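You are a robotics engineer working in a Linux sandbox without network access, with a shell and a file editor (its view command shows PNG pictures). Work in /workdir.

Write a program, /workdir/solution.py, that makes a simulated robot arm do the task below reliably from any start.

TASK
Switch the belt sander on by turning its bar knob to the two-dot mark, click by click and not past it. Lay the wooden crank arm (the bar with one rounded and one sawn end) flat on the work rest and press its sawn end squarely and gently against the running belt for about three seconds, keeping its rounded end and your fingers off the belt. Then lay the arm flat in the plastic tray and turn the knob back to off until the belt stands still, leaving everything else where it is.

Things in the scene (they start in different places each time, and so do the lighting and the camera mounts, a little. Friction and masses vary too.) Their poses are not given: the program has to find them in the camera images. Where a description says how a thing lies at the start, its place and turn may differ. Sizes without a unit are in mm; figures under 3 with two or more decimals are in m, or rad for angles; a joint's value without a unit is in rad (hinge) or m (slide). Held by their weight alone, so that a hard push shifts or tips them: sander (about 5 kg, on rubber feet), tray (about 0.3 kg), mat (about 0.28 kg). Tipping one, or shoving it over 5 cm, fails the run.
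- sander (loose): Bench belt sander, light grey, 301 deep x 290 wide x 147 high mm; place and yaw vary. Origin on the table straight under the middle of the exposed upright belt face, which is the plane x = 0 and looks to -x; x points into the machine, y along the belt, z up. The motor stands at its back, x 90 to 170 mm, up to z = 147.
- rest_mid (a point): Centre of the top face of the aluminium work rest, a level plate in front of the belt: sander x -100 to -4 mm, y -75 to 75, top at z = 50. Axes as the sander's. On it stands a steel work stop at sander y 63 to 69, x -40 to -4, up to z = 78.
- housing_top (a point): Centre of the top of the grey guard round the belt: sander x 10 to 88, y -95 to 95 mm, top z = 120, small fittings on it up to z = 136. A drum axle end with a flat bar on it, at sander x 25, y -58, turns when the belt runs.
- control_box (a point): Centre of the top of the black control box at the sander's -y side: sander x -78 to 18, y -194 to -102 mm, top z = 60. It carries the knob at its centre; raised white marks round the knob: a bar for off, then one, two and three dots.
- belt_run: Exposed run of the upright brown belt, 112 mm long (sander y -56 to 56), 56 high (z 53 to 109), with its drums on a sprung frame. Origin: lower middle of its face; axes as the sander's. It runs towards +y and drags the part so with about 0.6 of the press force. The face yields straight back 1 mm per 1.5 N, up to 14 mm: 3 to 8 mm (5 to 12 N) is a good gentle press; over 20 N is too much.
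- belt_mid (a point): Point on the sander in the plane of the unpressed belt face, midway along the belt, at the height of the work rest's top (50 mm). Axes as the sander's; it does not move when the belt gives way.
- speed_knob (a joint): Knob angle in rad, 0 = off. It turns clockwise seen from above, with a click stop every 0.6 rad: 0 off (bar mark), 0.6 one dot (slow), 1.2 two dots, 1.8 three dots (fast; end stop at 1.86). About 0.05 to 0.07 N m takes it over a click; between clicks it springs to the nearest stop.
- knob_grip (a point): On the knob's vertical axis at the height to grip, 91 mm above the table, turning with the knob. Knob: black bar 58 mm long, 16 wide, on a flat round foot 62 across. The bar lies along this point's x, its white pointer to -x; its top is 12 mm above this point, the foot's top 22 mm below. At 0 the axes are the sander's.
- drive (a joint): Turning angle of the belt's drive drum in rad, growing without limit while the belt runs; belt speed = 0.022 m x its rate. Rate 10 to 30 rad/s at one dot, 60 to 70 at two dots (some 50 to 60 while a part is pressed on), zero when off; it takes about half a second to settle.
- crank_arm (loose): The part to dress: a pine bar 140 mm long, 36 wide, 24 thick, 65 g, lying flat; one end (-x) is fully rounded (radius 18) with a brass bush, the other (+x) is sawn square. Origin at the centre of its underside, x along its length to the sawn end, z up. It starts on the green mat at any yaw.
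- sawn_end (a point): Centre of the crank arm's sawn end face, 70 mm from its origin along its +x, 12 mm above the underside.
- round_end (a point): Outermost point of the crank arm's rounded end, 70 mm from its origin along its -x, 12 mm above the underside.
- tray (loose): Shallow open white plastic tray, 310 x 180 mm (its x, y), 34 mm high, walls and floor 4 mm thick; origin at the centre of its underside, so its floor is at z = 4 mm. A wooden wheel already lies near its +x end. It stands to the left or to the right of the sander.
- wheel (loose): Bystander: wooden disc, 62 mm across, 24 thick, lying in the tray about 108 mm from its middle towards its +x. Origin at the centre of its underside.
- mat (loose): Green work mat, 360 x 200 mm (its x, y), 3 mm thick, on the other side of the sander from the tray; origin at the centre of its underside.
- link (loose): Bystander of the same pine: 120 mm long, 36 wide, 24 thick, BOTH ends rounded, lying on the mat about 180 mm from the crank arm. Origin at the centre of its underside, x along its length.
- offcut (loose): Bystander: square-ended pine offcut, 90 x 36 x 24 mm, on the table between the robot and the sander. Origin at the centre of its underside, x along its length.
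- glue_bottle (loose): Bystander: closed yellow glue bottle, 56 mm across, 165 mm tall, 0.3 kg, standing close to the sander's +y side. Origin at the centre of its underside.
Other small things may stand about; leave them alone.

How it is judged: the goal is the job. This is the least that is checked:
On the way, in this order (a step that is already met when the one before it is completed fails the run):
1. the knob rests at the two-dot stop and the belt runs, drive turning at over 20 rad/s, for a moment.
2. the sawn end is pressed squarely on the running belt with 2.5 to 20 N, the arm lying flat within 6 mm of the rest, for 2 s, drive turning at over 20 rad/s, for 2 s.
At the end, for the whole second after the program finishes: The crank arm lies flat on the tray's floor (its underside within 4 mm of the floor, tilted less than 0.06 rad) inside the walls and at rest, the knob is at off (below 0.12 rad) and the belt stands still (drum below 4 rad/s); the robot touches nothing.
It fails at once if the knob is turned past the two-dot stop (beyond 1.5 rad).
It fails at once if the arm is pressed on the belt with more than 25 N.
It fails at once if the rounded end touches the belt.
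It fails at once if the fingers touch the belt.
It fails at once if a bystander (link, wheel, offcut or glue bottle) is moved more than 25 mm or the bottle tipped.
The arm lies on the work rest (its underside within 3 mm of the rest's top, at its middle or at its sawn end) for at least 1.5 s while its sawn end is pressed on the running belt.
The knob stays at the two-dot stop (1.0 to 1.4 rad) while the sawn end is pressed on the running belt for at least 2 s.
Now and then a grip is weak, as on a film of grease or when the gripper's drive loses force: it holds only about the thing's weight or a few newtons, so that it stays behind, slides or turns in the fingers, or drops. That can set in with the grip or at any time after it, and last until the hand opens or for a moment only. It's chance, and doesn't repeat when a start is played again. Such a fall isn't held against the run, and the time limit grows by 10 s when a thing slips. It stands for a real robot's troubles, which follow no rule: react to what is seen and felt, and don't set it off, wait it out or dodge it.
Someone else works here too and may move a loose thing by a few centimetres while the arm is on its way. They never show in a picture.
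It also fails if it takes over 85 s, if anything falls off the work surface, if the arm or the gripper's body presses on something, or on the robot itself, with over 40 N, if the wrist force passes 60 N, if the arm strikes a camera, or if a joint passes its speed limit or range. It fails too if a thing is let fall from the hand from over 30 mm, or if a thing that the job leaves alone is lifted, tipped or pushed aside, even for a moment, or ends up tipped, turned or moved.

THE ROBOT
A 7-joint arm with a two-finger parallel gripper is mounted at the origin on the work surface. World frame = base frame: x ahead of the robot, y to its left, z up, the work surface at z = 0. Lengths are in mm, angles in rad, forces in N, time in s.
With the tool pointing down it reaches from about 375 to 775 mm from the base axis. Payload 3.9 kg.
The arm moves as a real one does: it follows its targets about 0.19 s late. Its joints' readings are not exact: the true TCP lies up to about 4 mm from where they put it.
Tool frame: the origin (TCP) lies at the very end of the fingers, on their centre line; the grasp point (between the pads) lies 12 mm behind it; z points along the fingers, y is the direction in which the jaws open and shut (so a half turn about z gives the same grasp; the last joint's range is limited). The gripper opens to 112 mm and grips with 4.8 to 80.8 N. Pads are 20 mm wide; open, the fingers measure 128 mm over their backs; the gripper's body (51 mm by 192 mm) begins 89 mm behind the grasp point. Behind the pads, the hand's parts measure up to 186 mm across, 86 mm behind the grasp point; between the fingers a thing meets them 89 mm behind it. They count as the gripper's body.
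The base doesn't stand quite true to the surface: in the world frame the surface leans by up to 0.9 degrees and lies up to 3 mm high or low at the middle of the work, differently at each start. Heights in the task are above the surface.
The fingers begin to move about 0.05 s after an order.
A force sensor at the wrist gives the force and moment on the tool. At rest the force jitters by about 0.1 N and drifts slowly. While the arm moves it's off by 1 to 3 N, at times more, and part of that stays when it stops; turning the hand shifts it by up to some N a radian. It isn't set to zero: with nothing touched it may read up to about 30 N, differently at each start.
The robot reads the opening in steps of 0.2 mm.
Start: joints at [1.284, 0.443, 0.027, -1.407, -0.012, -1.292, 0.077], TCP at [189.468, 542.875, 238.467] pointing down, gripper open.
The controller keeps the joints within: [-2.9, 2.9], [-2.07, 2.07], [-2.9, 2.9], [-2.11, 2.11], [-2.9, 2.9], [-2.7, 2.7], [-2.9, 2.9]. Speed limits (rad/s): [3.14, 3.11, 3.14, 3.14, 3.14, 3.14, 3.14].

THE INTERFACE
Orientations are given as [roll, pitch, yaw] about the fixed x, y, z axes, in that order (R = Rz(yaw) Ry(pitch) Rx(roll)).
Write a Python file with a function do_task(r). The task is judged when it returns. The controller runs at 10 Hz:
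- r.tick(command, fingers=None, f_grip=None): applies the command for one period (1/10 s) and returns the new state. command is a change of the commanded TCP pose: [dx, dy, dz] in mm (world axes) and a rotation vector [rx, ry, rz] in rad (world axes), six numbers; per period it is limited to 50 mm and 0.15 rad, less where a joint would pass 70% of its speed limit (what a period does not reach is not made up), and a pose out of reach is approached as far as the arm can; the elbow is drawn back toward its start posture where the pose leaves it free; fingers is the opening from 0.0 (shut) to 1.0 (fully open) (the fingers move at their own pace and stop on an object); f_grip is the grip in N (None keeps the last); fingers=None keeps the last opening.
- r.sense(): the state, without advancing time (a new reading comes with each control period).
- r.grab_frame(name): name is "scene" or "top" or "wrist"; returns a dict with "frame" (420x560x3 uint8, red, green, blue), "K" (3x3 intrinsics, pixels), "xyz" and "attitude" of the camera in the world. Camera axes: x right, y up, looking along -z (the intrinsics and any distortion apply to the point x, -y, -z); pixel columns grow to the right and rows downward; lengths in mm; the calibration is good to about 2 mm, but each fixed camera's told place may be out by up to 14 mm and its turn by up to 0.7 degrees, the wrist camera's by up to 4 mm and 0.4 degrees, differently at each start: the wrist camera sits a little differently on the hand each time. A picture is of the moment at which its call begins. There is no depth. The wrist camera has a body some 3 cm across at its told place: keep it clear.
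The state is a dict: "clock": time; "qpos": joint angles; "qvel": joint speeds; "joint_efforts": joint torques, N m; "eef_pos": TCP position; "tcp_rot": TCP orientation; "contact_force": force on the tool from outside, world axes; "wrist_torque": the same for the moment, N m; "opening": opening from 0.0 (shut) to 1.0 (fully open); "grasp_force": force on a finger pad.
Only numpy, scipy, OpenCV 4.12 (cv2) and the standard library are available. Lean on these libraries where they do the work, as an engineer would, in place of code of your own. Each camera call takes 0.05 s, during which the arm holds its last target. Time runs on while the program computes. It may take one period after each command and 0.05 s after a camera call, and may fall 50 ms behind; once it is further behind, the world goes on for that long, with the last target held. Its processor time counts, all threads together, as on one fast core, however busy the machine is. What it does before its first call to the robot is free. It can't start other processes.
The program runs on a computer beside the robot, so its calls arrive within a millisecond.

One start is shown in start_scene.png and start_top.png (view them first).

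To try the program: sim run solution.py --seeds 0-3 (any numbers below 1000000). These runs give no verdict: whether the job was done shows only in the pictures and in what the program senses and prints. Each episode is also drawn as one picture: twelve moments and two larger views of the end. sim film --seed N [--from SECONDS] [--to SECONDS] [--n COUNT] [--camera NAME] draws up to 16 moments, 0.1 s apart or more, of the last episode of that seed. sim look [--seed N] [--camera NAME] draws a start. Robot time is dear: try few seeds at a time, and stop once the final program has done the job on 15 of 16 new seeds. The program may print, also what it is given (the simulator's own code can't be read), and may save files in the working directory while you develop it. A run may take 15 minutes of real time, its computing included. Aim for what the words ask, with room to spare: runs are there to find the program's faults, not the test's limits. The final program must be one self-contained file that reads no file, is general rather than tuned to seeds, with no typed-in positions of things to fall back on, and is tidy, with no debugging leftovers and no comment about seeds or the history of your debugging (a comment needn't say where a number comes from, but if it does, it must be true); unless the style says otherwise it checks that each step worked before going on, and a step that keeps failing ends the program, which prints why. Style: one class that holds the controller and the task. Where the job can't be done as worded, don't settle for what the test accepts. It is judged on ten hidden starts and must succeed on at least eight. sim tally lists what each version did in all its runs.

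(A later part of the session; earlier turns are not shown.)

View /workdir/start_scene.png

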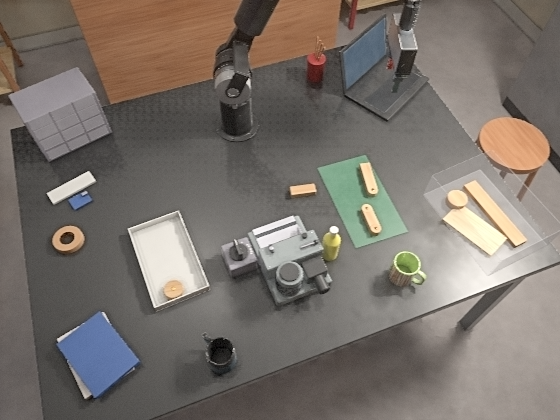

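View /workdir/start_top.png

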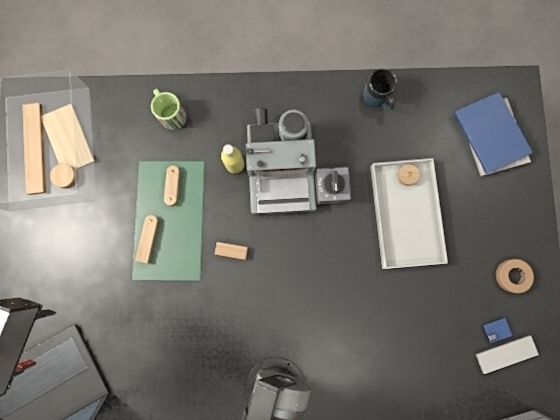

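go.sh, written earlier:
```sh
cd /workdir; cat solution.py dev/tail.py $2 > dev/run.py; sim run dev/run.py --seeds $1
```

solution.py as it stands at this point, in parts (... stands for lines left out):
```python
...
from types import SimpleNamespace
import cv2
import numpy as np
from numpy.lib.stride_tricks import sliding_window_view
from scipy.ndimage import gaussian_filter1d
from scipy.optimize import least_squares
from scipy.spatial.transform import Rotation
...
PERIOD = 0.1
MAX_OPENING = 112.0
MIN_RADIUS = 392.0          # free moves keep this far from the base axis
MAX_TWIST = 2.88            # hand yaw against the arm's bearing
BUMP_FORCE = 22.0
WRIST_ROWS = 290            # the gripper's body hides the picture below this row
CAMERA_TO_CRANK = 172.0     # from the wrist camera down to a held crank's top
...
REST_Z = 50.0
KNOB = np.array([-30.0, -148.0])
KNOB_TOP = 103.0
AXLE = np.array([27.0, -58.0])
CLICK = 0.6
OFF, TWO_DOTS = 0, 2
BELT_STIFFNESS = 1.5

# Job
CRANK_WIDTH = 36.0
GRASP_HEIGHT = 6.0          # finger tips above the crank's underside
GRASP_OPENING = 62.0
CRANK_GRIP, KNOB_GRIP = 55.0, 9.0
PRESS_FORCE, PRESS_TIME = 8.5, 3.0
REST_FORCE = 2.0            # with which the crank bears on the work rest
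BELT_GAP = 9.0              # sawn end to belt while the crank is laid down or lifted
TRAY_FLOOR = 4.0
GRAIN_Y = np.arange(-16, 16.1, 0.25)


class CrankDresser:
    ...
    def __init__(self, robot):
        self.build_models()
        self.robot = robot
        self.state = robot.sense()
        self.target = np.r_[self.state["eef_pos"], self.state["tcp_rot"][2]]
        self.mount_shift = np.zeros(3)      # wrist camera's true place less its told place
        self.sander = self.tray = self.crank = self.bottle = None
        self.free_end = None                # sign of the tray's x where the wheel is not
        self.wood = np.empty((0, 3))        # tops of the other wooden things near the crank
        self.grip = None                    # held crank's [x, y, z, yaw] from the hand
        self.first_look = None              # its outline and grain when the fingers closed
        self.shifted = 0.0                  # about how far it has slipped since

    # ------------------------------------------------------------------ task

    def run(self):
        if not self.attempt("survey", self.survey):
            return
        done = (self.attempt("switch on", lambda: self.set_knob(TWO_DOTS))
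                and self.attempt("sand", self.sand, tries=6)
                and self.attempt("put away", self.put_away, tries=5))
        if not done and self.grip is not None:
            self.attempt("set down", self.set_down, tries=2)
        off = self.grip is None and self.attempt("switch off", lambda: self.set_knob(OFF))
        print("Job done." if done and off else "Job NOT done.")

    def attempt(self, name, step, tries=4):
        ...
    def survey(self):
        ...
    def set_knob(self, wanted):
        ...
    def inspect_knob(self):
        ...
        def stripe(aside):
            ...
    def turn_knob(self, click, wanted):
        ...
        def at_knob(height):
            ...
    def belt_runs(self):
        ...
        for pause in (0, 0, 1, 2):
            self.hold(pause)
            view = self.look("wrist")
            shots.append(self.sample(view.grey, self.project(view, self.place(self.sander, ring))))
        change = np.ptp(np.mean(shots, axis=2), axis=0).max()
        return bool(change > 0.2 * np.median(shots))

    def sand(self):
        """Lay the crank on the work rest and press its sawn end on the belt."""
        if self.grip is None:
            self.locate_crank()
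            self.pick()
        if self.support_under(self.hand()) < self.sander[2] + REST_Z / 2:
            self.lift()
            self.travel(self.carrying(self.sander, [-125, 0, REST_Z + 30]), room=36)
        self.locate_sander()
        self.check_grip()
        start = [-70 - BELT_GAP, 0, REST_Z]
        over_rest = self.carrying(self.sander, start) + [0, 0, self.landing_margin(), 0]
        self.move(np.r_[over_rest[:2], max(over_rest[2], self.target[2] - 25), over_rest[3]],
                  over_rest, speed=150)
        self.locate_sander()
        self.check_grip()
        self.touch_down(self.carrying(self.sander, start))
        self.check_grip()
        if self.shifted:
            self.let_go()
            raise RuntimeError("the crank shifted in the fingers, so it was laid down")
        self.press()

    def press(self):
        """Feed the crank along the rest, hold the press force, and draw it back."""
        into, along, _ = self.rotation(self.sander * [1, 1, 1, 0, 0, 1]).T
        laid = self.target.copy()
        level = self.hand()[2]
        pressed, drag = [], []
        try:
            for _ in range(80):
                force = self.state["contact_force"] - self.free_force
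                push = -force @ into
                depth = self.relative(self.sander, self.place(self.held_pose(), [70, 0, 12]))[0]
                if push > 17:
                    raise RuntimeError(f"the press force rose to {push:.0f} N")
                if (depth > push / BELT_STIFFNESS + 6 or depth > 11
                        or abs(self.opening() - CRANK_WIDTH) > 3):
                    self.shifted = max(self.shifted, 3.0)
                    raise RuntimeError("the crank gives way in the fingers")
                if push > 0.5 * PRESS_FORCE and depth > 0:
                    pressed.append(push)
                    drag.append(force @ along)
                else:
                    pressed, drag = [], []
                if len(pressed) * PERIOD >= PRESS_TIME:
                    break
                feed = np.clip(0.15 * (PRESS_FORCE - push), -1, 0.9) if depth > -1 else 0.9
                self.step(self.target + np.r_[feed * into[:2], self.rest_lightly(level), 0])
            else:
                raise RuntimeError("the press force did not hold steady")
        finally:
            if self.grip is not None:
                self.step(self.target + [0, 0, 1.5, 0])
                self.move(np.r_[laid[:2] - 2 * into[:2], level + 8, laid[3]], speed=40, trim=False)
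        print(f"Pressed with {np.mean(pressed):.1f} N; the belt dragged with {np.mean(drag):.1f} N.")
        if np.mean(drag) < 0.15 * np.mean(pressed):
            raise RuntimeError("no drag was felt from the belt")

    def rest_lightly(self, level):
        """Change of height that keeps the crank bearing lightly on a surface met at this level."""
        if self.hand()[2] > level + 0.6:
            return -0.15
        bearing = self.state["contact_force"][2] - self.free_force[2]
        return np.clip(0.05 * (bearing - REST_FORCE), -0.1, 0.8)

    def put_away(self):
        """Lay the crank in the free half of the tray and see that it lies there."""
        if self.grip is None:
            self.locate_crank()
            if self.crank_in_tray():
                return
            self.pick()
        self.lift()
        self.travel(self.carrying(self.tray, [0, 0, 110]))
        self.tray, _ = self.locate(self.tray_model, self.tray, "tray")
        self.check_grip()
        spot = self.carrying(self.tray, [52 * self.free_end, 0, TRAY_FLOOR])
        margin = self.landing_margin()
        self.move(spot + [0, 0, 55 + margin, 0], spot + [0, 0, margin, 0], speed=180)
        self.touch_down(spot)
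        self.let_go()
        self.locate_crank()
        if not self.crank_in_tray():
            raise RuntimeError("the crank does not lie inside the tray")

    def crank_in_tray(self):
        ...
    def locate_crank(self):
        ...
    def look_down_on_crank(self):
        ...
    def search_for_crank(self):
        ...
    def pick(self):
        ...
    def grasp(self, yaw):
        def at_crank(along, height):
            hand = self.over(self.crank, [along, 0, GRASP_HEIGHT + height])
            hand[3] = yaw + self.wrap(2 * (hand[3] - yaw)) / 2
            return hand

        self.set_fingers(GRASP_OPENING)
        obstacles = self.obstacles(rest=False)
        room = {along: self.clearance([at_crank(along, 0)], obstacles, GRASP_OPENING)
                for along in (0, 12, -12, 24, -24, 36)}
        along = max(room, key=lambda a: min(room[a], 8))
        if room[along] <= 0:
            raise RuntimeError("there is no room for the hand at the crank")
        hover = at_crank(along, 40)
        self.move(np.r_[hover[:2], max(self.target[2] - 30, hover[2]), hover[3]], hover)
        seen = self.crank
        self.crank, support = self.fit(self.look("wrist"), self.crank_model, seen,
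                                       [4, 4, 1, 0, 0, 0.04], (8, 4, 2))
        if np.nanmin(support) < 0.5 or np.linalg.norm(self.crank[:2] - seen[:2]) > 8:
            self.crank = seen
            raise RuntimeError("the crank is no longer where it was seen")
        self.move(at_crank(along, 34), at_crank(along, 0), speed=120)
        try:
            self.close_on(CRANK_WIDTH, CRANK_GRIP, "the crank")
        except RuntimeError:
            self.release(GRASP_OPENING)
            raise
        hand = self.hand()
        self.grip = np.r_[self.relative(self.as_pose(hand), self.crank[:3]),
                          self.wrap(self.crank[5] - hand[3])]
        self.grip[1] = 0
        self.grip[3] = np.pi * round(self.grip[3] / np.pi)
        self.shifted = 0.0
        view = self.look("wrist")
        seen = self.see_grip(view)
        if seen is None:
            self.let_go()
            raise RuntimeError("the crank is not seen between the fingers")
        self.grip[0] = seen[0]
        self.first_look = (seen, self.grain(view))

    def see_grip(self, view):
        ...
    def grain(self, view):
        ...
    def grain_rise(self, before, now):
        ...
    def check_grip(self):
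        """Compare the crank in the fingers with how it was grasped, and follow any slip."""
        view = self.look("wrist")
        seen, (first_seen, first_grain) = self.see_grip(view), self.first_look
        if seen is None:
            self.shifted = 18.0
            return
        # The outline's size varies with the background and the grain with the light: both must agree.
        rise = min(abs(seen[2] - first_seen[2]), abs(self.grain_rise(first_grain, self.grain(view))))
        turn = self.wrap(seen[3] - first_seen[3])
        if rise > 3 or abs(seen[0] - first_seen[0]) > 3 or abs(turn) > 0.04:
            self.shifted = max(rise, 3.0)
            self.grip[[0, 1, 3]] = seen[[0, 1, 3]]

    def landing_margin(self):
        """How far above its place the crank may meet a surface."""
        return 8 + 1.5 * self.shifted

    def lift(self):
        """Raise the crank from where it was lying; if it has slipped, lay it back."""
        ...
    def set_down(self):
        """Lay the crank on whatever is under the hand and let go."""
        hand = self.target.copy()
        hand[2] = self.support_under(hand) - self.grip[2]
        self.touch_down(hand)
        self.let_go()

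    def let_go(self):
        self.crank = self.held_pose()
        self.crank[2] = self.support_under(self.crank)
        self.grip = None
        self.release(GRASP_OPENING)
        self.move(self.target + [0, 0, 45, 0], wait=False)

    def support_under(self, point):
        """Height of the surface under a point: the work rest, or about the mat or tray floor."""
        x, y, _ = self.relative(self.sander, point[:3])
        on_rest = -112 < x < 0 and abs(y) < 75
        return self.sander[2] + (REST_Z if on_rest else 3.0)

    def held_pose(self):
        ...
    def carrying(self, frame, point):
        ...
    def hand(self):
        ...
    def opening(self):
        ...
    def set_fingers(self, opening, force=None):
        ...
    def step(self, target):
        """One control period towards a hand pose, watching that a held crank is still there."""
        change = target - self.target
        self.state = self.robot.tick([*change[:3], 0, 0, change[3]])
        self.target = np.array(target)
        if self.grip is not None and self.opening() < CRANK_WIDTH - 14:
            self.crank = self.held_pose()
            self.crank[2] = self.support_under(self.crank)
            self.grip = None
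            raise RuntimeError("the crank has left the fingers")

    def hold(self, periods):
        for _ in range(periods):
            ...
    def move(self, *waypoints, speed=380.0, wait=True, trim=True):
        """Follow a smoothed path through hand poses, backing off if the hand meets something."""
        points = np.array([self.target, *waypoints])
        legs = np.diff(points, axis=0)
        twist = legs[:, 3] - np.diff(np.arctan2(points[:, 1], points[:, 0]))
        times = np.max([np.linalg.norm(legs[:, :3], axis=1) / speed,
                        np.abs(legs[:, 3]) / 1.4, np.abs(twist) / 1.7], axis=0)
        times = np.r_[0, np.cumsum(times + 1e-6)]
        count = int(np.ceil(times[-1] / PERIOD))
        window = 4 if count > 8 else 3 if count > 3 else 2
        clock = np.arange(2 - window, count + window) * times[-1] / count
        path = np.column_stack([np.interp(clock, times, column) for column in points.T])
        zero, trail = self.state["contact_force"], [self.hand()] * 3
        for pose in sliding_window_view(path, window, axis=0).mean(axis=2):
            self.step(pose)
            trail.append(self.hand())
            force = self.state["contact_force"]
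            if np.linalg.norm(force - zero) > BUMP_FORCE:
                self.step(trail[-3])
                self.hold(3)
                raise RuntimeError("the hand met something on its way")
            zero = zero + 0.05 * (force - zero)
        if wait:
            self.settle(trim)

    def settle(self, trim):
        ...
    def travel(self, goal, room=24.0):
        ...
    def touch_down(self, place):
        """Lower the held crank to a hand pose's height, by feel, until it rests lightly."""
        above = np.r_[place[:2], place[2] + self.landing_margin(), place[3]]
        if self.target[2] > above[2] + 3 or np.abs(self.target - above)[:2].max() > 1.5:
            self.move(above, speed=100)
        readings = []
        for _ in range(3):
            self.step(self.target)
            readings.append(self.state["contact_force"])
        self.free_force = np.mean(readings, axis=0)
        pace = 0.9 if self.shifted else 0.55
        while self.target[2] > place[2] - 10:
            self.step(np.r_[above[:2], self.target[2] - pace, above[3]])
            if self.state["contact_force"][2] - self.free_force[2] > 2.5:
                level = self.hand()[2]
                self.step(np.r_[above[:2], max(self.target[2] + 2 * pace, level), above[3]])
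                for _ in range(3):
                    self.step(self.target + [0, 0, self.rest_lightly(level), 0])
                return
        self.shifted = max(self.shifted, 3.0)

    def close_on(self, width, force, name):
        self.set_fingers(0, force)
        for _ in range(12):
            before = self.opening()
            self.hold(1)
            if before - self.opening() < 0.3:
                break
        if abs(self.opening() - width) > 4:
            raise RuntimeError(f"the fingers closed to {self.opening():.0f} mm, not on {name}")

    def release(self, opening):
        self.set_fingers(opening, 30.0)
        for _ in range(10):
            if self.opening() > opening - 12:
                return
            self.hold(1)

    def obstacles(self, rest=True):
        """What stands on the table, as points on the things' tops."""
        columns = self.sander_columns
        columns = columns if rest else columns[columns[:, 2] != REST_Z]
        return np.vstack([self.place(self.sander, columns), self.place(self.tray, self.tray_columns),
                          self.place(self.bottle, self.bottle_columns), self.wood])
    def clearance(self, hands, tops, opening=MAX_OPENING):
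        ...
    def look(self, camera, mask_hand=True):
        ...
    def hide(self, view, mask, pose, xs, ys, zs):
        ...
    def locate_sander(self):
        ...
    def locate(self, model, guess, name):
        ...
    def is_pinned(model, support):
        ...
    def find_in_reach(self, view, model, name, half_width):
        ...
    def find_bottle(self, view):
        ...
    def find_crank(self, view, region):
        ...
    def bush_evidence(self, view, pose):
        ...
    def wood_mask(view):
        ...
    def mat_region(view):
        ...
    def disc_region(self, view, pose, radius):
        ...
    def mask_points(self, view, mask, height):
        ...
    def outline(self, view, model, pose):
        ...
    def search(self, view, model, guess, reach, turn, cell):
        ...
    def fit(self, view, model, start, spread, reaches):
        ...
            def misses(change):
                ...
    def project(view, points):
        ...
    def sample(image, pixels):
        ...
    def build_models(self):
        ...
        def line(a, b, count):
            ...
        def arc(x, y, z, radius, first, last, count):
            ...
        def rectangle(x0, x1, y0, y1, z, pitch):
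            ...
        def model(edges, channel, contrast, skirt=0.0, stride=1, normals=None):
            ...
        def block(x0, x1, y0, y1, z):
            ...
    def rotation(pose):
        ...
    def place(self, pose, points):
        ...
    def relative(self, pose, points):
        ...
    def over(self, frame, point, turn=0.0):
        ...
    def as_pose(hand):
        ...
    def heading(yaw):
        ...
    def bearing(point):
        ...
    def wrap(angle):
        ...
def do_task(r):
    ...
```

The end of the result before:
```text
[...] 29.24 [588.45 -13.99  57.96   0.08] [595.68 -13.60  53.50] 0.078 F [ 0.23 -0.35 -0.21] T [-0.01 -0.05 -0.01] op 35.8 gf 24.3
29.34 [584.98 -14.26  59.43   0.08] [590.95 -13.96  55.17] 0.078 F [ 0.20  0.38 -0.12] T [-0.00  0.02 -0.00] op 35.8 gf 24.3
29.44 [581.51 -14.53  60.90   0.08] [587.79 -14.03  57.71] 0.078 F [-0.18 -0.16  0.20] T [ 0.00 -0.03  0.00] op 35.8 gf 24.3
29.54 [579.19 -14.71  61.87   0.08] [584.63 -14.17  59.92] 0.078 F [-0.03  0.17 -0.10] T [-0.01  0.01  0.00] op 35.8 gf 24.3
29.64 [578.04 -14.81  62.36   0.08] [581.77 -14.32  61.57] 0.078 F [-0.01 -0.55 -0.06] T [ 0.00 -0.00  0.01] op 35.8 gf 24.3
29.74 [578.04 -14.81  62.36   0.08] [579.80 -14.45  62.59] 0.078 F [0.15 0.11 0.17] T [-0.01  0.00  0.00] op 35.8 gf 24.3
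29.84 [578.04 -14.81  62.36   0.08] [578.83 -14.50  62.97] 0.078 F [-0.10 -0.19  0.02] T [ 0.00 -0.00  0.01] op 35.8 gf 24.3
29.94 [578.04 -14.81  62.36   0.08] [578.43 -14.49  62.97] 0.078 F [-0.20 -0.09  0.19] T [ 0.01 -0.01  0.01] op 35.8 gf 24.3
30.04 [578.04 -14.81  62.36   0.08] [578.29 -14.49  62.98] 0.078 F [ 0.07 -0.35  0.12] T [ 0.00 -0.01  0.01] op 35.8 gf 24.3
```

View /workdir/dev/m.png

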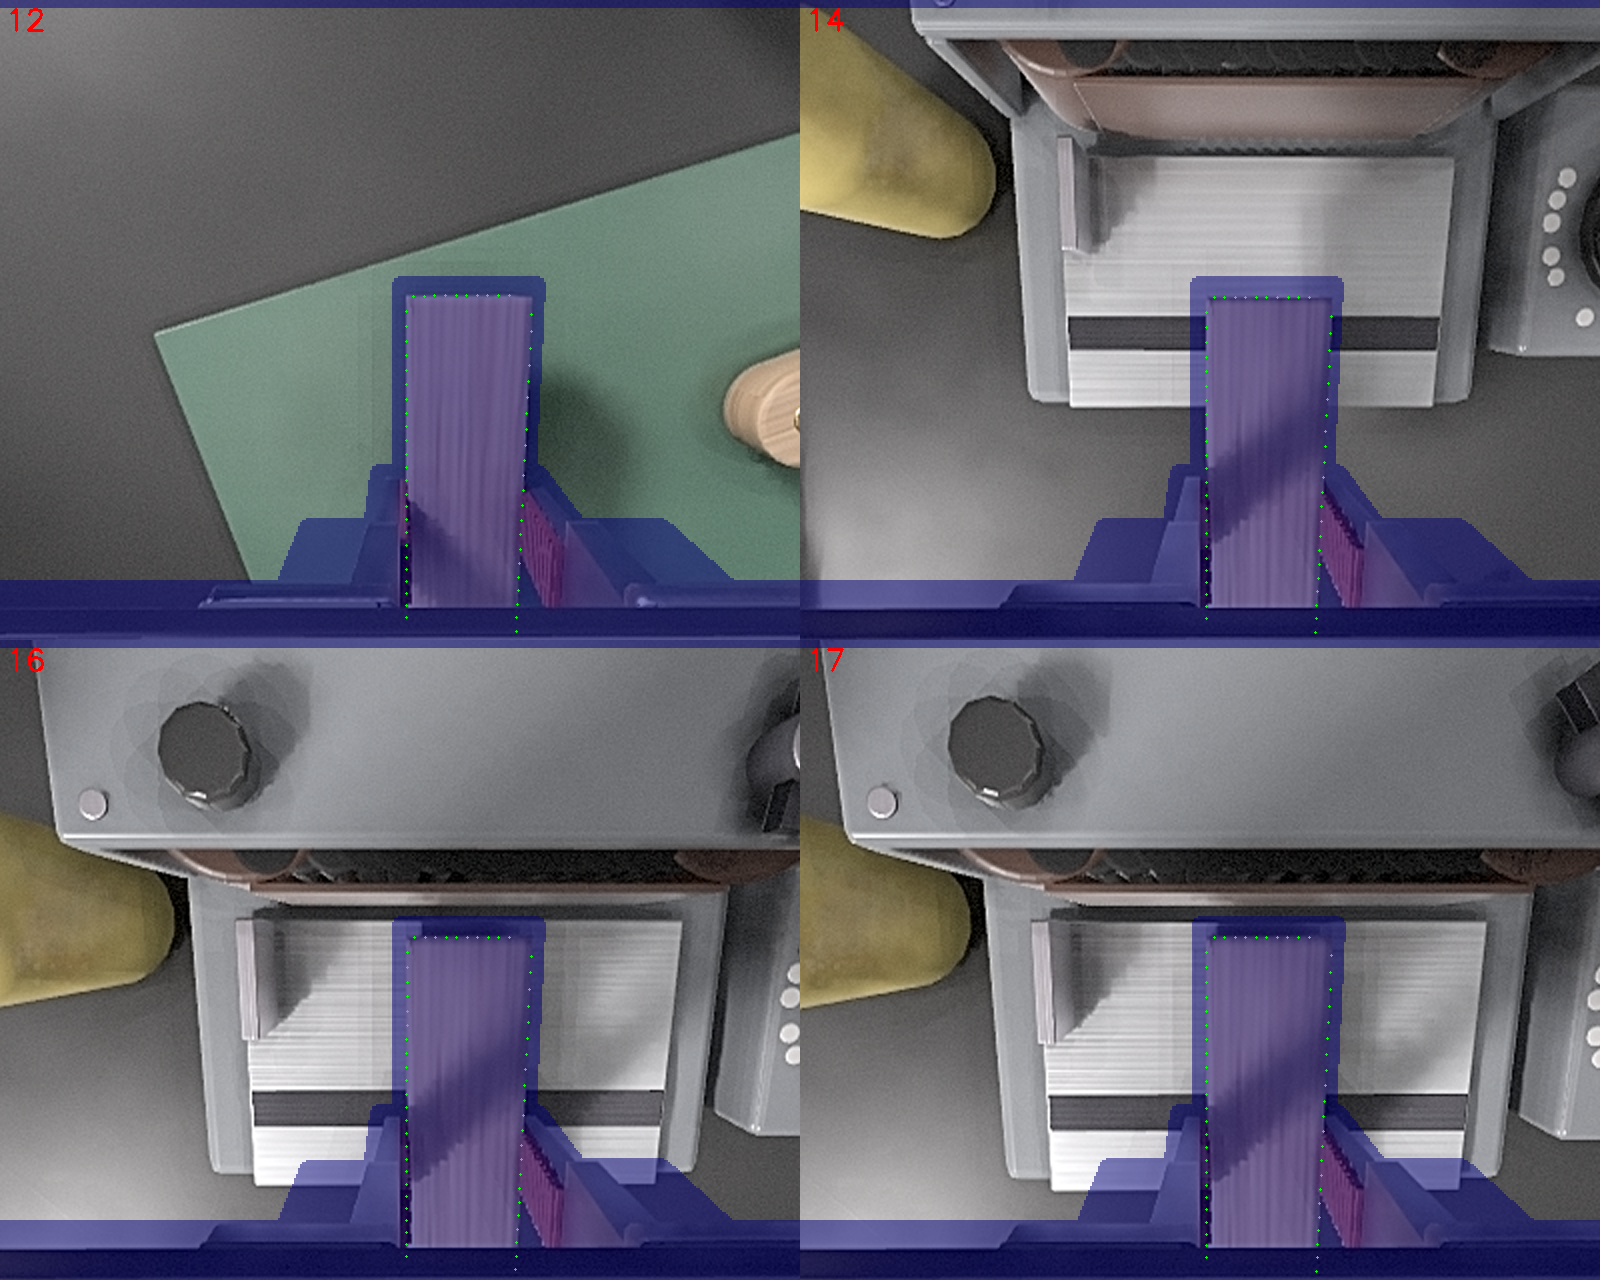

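```bash
cd /workdir; python3 - <<'E'
s=open('solution.py').read()
def rep(a,b):
    global s
    assert s.count(a)==1,(s.count(a),a)
    s=s.replace(a,b)
def between(a,b,new):
    global s
    i=s.index(a); j=s.index(b,i); s=s[:i]+new+s[j:]
between('    def sand(self)','    def press','''    def sand(self):
        """Lay the crank on the work rest and press its sawn end on the belt."""
        def laid(height=0.0):
            return self.carrying(self.sander, [-70 - BELT_GAP, 0, REST_Z + height])

        if self.grip is None:
            self.locate_crank()
            self.pick()
        if (np.abs(self.target - laid()) > [25, 25, 40, 0.25]).any():
            self.lift()
            self.travel(self.carrying(self.sander, [-125, 0, REST_Z + 30]), room=36)
        self.locate_sander()
        self.check_grip()
        hover = laid(self.landing_margin())
        self.move(np.r_[hover[:2], max(hover[2], self.target[2] - 15), hover[3]], hover, speed=150)
        self.locate_sander()
        self.check_grip()
        self.touch_down(laid())
        self.check_grip()
        if self.shifted or self.askew:
            self.let_go()
            raise RuntimeError("the crank was not held true, so it was laid down for a new grip")
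        self.press()

''')
between('''                if push > 17:''','''                if push > 0.5''','''                if push > 17 or np.linalg.norm(force) > 28:
                    raise RuntimeError(f"the force rose to {np.linalg.norm(force):.0f} N")
                if (self.shifted or depth > min(push / BELT_STIFFNESS + 6, 11)
                        or abs(self.opening() - CRANK_WIDTH) > 3):
                    self.note_slip()
                    raise RuntimeError("the crank gives way in the fingers")
''')
between('''        if self.hand()[2] > level + 0.6:''','    def put_away','''        excess = self.state["contact_force"][2] - self.free_force[2] - REST_FORCE
        lifted_off = excess < 0 and self.hand()[2] > level + 0.6
        return -0.15 if lifted_off else np.clip(0.05 * excess, -0.1, 0.8)

''')
rep("            self.shifted = 18.0\n","            self.note_slip(12.0)\n")
rep("            self.shifted = max(rise, 3.0)\n","            self.note_slip(rise)\n")
rep("        self.shifted = max(self.shifted, 3.0)\n\n    def close_on","        self.note_slip()\n\n    def close_on")
between("    def landing_margin","    def let_go",'''    def note_slip(self, distance=0.0):
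        self.shifted = max(self.shifted, distance, 2.0)

    def landing_margin(self):
        """How far above its place the crank may meet a surface."""
        return 8 + 1.5 * min(max(self.shifted, self.askew), 14)

    def lift(self):
        """Raise the crank from where it was lying; if it slips, lay it back."""
        down = self.target.copy()
        down[2] = self.crank[2] - self.grip[2]
        if self.target[2] > down[2] + 20:
            return
        self.move(down + [0, 0, 28, 0], speed=120)
        self.check_grip()
        if self.shifted:
            self.touch_down(down)
            self.let_go()
            raise RuntimeError("the crank slipped in the fingers, so it was laid back")

    def set_down(self):
        """Lay the crank on whatever is under the hand and let go."""
        if self.grip is not None:
            hand = self.target.copy()
            hand[2] = self.support_under(hand) - self.grip[2]
            self.touch_down(hand)
            self.let_go()

''')
between("    def let_go","    def support_under",'''    def let_go(self):
        self.crank = self.held_pose()
        self.crank[2] = self.support_under(self.crank)
        self.grip = None
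        self.release(GRASP_OPENING)
        self.move(self.target + [0, 0, 45, 0], wait=False)
        self.hold(2)

''')
rep('''        self.shifted = 0.0
        view''','''        self.shifted = 0.0
        raised = self.crank[2] - self.support_under(self.crank)
        self.askew = raised if raised > 10 else 0.0
        view''')
rep('''        self.shifted = 0.0                  # about how far it has slipped since
''','''        self.shifted = 0.0                  # about how far it has slipped since
        self.askew = 0.0                    # how high it was propped on something when grasped
        self.free_force = None              # force reading just before the last touch-down
''')
rep('''            raise RuntimeError("the crank has left the fingers")
''','''            raise RuntimeError("the crank has left the fingers")
        if self.grip is not None and self.state["grasp_force"] < WEAK_GRIP * CRANK_GRIP:
            self.note_slip()
''')
rep('''                self.hold(3)
                raise''','''                self.hold(3)
                self.note_slip(12.0)
                raise''')
between("        above = np.r_[place[:2], place[2] + self.landing_margin()","        readings = []",'''        above = np.r_[place[:2], min(place[2] + self.landing_margin(), self.target[2]), place[3]]
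        if np.abs(self.target - above)[:3].max() > 2:
            self.move(above, speed=60)
''')
rep('''                level = self.hand()[2]
                self.step(np.r_[above''','''                level = self.hand()[2]
                self.crank[2] = level + self.grip[2]
                self.step(np.r_[above''')
between("    def close_on","    def release",'''    def close_on(self, width, force, name):
        """Close the fingers on a thing of known width, taking a new grip if one comes out weak."""
        for _ in range(3):
            self.set_fingers(0, force)
            for _ in range(12):
                before = self.opening()
                self.hold(1)
                if before - self.opening() < 0.3:
                    break
            if abs(self.opening() - width) > 4:
                raise RuntimeError(f"the fingers closed to {self.opening():.0f} mm, not on {name}")
            if self.state["grasp_force"] > WEAK_GRIP * force:
                return
            print(f"The grip on {name} is weak.")
            self.release(width + 22)
        raise RuntimeError(f"the grip on {name} stays weak")

''')
rep("PRESS_FORCE, PRESS_TIME =","WEAK_GRIP = 0.7             # share of the ordered grip under which it is not trusted\nPRESS_FORCE, PRESS_TIME =")
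rep("GRASP_HEIGHT = 6.0","GRASP_HEIGHT = 7.0")
rep("at_crank(along, 0), speed=120","at_crank(along, 0), speed=90")
rep("52 * self.free_end","44 * self.free_end")
rep("self.sand, tries=6","self.sand, tries=8")
open('solution.py','w').write(s)
E
bash dev/go.sh 11-18
```

```text
seed 11: ran (60.97 s, 0.12 s of it while the program computed)
  peaks (forces smoothed over 0.04 s; joint_speed as a share of its limit): {'wrist_N': 37.35, 'joint_speed': 0.38}
  printed:
      0.0 s  survey: done
     12.1 s  switch on: done
     17.8 s  sand: the hand met something on its way
     23.7 s  sand: the crank slipped in the fingers, so it was laid back
    Pressed with 7.6 N; the belt dragged with 3.5 N.
     39.7 s  sand: done
     48.4 s  put away: done
     59.6 s  switch off: done
    Job done.
    maxq [1.28 0.71 0.28 2.01 0.16 1.29 1.02] tag 5244 end 59.6167
seed 12: ran (49.43 s, 0.07 s of it while the program computed)
  peaks (forces smoothed over 0.04 s; joint_speed as a share of its limit): {'wrist_N': 17.67, 'joint_speed': 0.51}
  printed:
      0.0 s  survey: done
     12.3 s  switch on: done
    Pressed with 7.6 N; the belt dragged with 3.9 N.
     29.5 s  sand: done
     37.8 s  put away: done
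     48.1 s  switch off: done
    Job done.
    maxq [1.28 0.7  0.3  2.   0.18 1.29 2.25] tag 2897 end 48.075
seed 13: ran (53.25 s)
  peaks (forces smoothed over 0.04 s; joint_speed as a share of its limit): {'wrist_N': 16.74, 'joint_speed': 0.38}
  printed:
      0.0 s  survey: done
     12.1 s  switch on: done
    Pressed with 7.3 N; the belt dragged with 2.6 N.
     32.3 s  sand: done
     41.5 s  put away: done
     51.9 s  switch off: done
    Job done.
    maxq [1.28 0.76 0.52 1.78 0.33 1.3  1.96] tag 1809 end 51.9
seed 14: ran (63.44 s, 0.09 s of it while the program computed)
  peaks (forces smoothed over 0.04 s; joint_speed as a share of its limit): {'wrist_N': 29.38, 'joint_speed': 0.39}
  printed:
      0.0 s  survey: done
     12.4 s  switch on: done
     19.1 s  sand: the hand met something on its way
     24.9 s  sand: the crank slipped in the fingers, so it was laid back
    Pressed with 7.5 N; the belt dragged with 3.3 N.
     42.0 s  sand: done
     50.8 s  put away: done
     62.1 s  switch off: done
    Job done.
    maxq [1.28 0.81 0.31 2.1  0.21 1.29 1.82] tag 4342 end 62.0917
seed 15: ran (60.33 s, 0.08 s of it while the program computed)
  peaks (forces smoothed over 0.04 s; joint_speed as a share of its limit): {'wrist_N': 33.55, 'joint_speed': 0.38}
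  printed:
      0.0 s  survey: done
     12.3 s  switch on: done
     18.7 s  sand: the hand met something on its way
     24.5 s  sand: the crank slipped in the fingers, so it was laid back
    Pressed with 7.6 N; the belt dragged with 2.8 N.
     40.4 s  sand: done
     47.9 s  put away: done
     59.0 s  switch off: done
    Job done.
    maxq [1.28 0.66 0.38 2.08 0.22 1.29 1.85] tag 1448 end 58.9833
seed 16: stopped at 85.00 s: out of time (85.0 s, 0.18 s of it while the program computed)
  peaks (forces smoothed over 0.04 s; joint_speed as a share of its limit): {'wrist_N': 33.54, 'joint_speed': 0.5}
  printed:
      0.0 s  survey: done
     12.4 s  switch on: done
     20.8 s  sand: the hand met something on its way
     26.6 s  sand: the crank slipped in the fingers, so it was laid back
     36.2 s  sand: the hand met something on its way
     42.0 s  sand: the crank slipped in the fingers, so it was laid back
     52.3 s  sand: the hand met something on its way
     58.1 s  sand: the crank slipped in the fingers, so it was laid back
     67.7 s  sand: the hand met something on its way
     73.5 s  sand: the crank slipped in the fingers, so it was laid back
    Giving up: 'sand' failed 8 times.
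    maxq [1.28 0.8  0.38 1.61 0.31 1.29 2.77] tag 3898 end 84.9333
seed 17: ran (51.56 s, 0.11 s of it while the program computed)
  peaks (forces smoothed over 0.04 s; joint_speed as a share of its limit): {'wrist_N': 17.58, 'joint_speed': 0.52}
  printed:
      0.0 s  survey: done
     12.0 s  switch on: done
    Pressed with 7.1 N; the belt dragged with 3.7 N.
     29.3 s  sand: done
     39.0 s  put away: done
     50.2 s  switch off: done
    Job done.
    maxq [1.28 0.64 0.32 2.04 0.18 1.29 2.09] tag 8718 end 50.2083
seed 18: ran (53.05 s, 0.1 s of it while the program computed)
  peaks (forces smoothed over 0.04 s; joint_speed as a share of its limit): {'wrist_N': 17.82, 'joint_speed': 0.4}
  printed:
      0.0 s  survey: done
     12.1 s  switch on: done
    Pressed with 7.8 N; the belt dragged with 3.0 N.
     32.3 s  sand: done
     40.5 s  put away: done
     51.7 s  switch off: done
    Job done.
    maxq [1.28 0.72 0.53 2.08 0.4  1.29 2.73] tag 3734 end 51.7
seed 11 drawn, picture: /workdir/pics/film_24_11.png
seed 12 drawn, picture: /workdir/pics/film_24_12.png
seed 13 drawn, picture: /workdir/pics/film_24_13.png
seed 14 drawn, picture: /workdir/pics/film_24_14.png
seed 15 drawn, picture: /workdir/pics/film_24_15.png
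seed 16 drawn, picture: /workdir/pics/film_24_16.png
seed 17 drawn, picture: /workdir/pics/film_24_17.png
seed 18 drawn, picture: /workdir/pics/film_24_18.png
8 run
```

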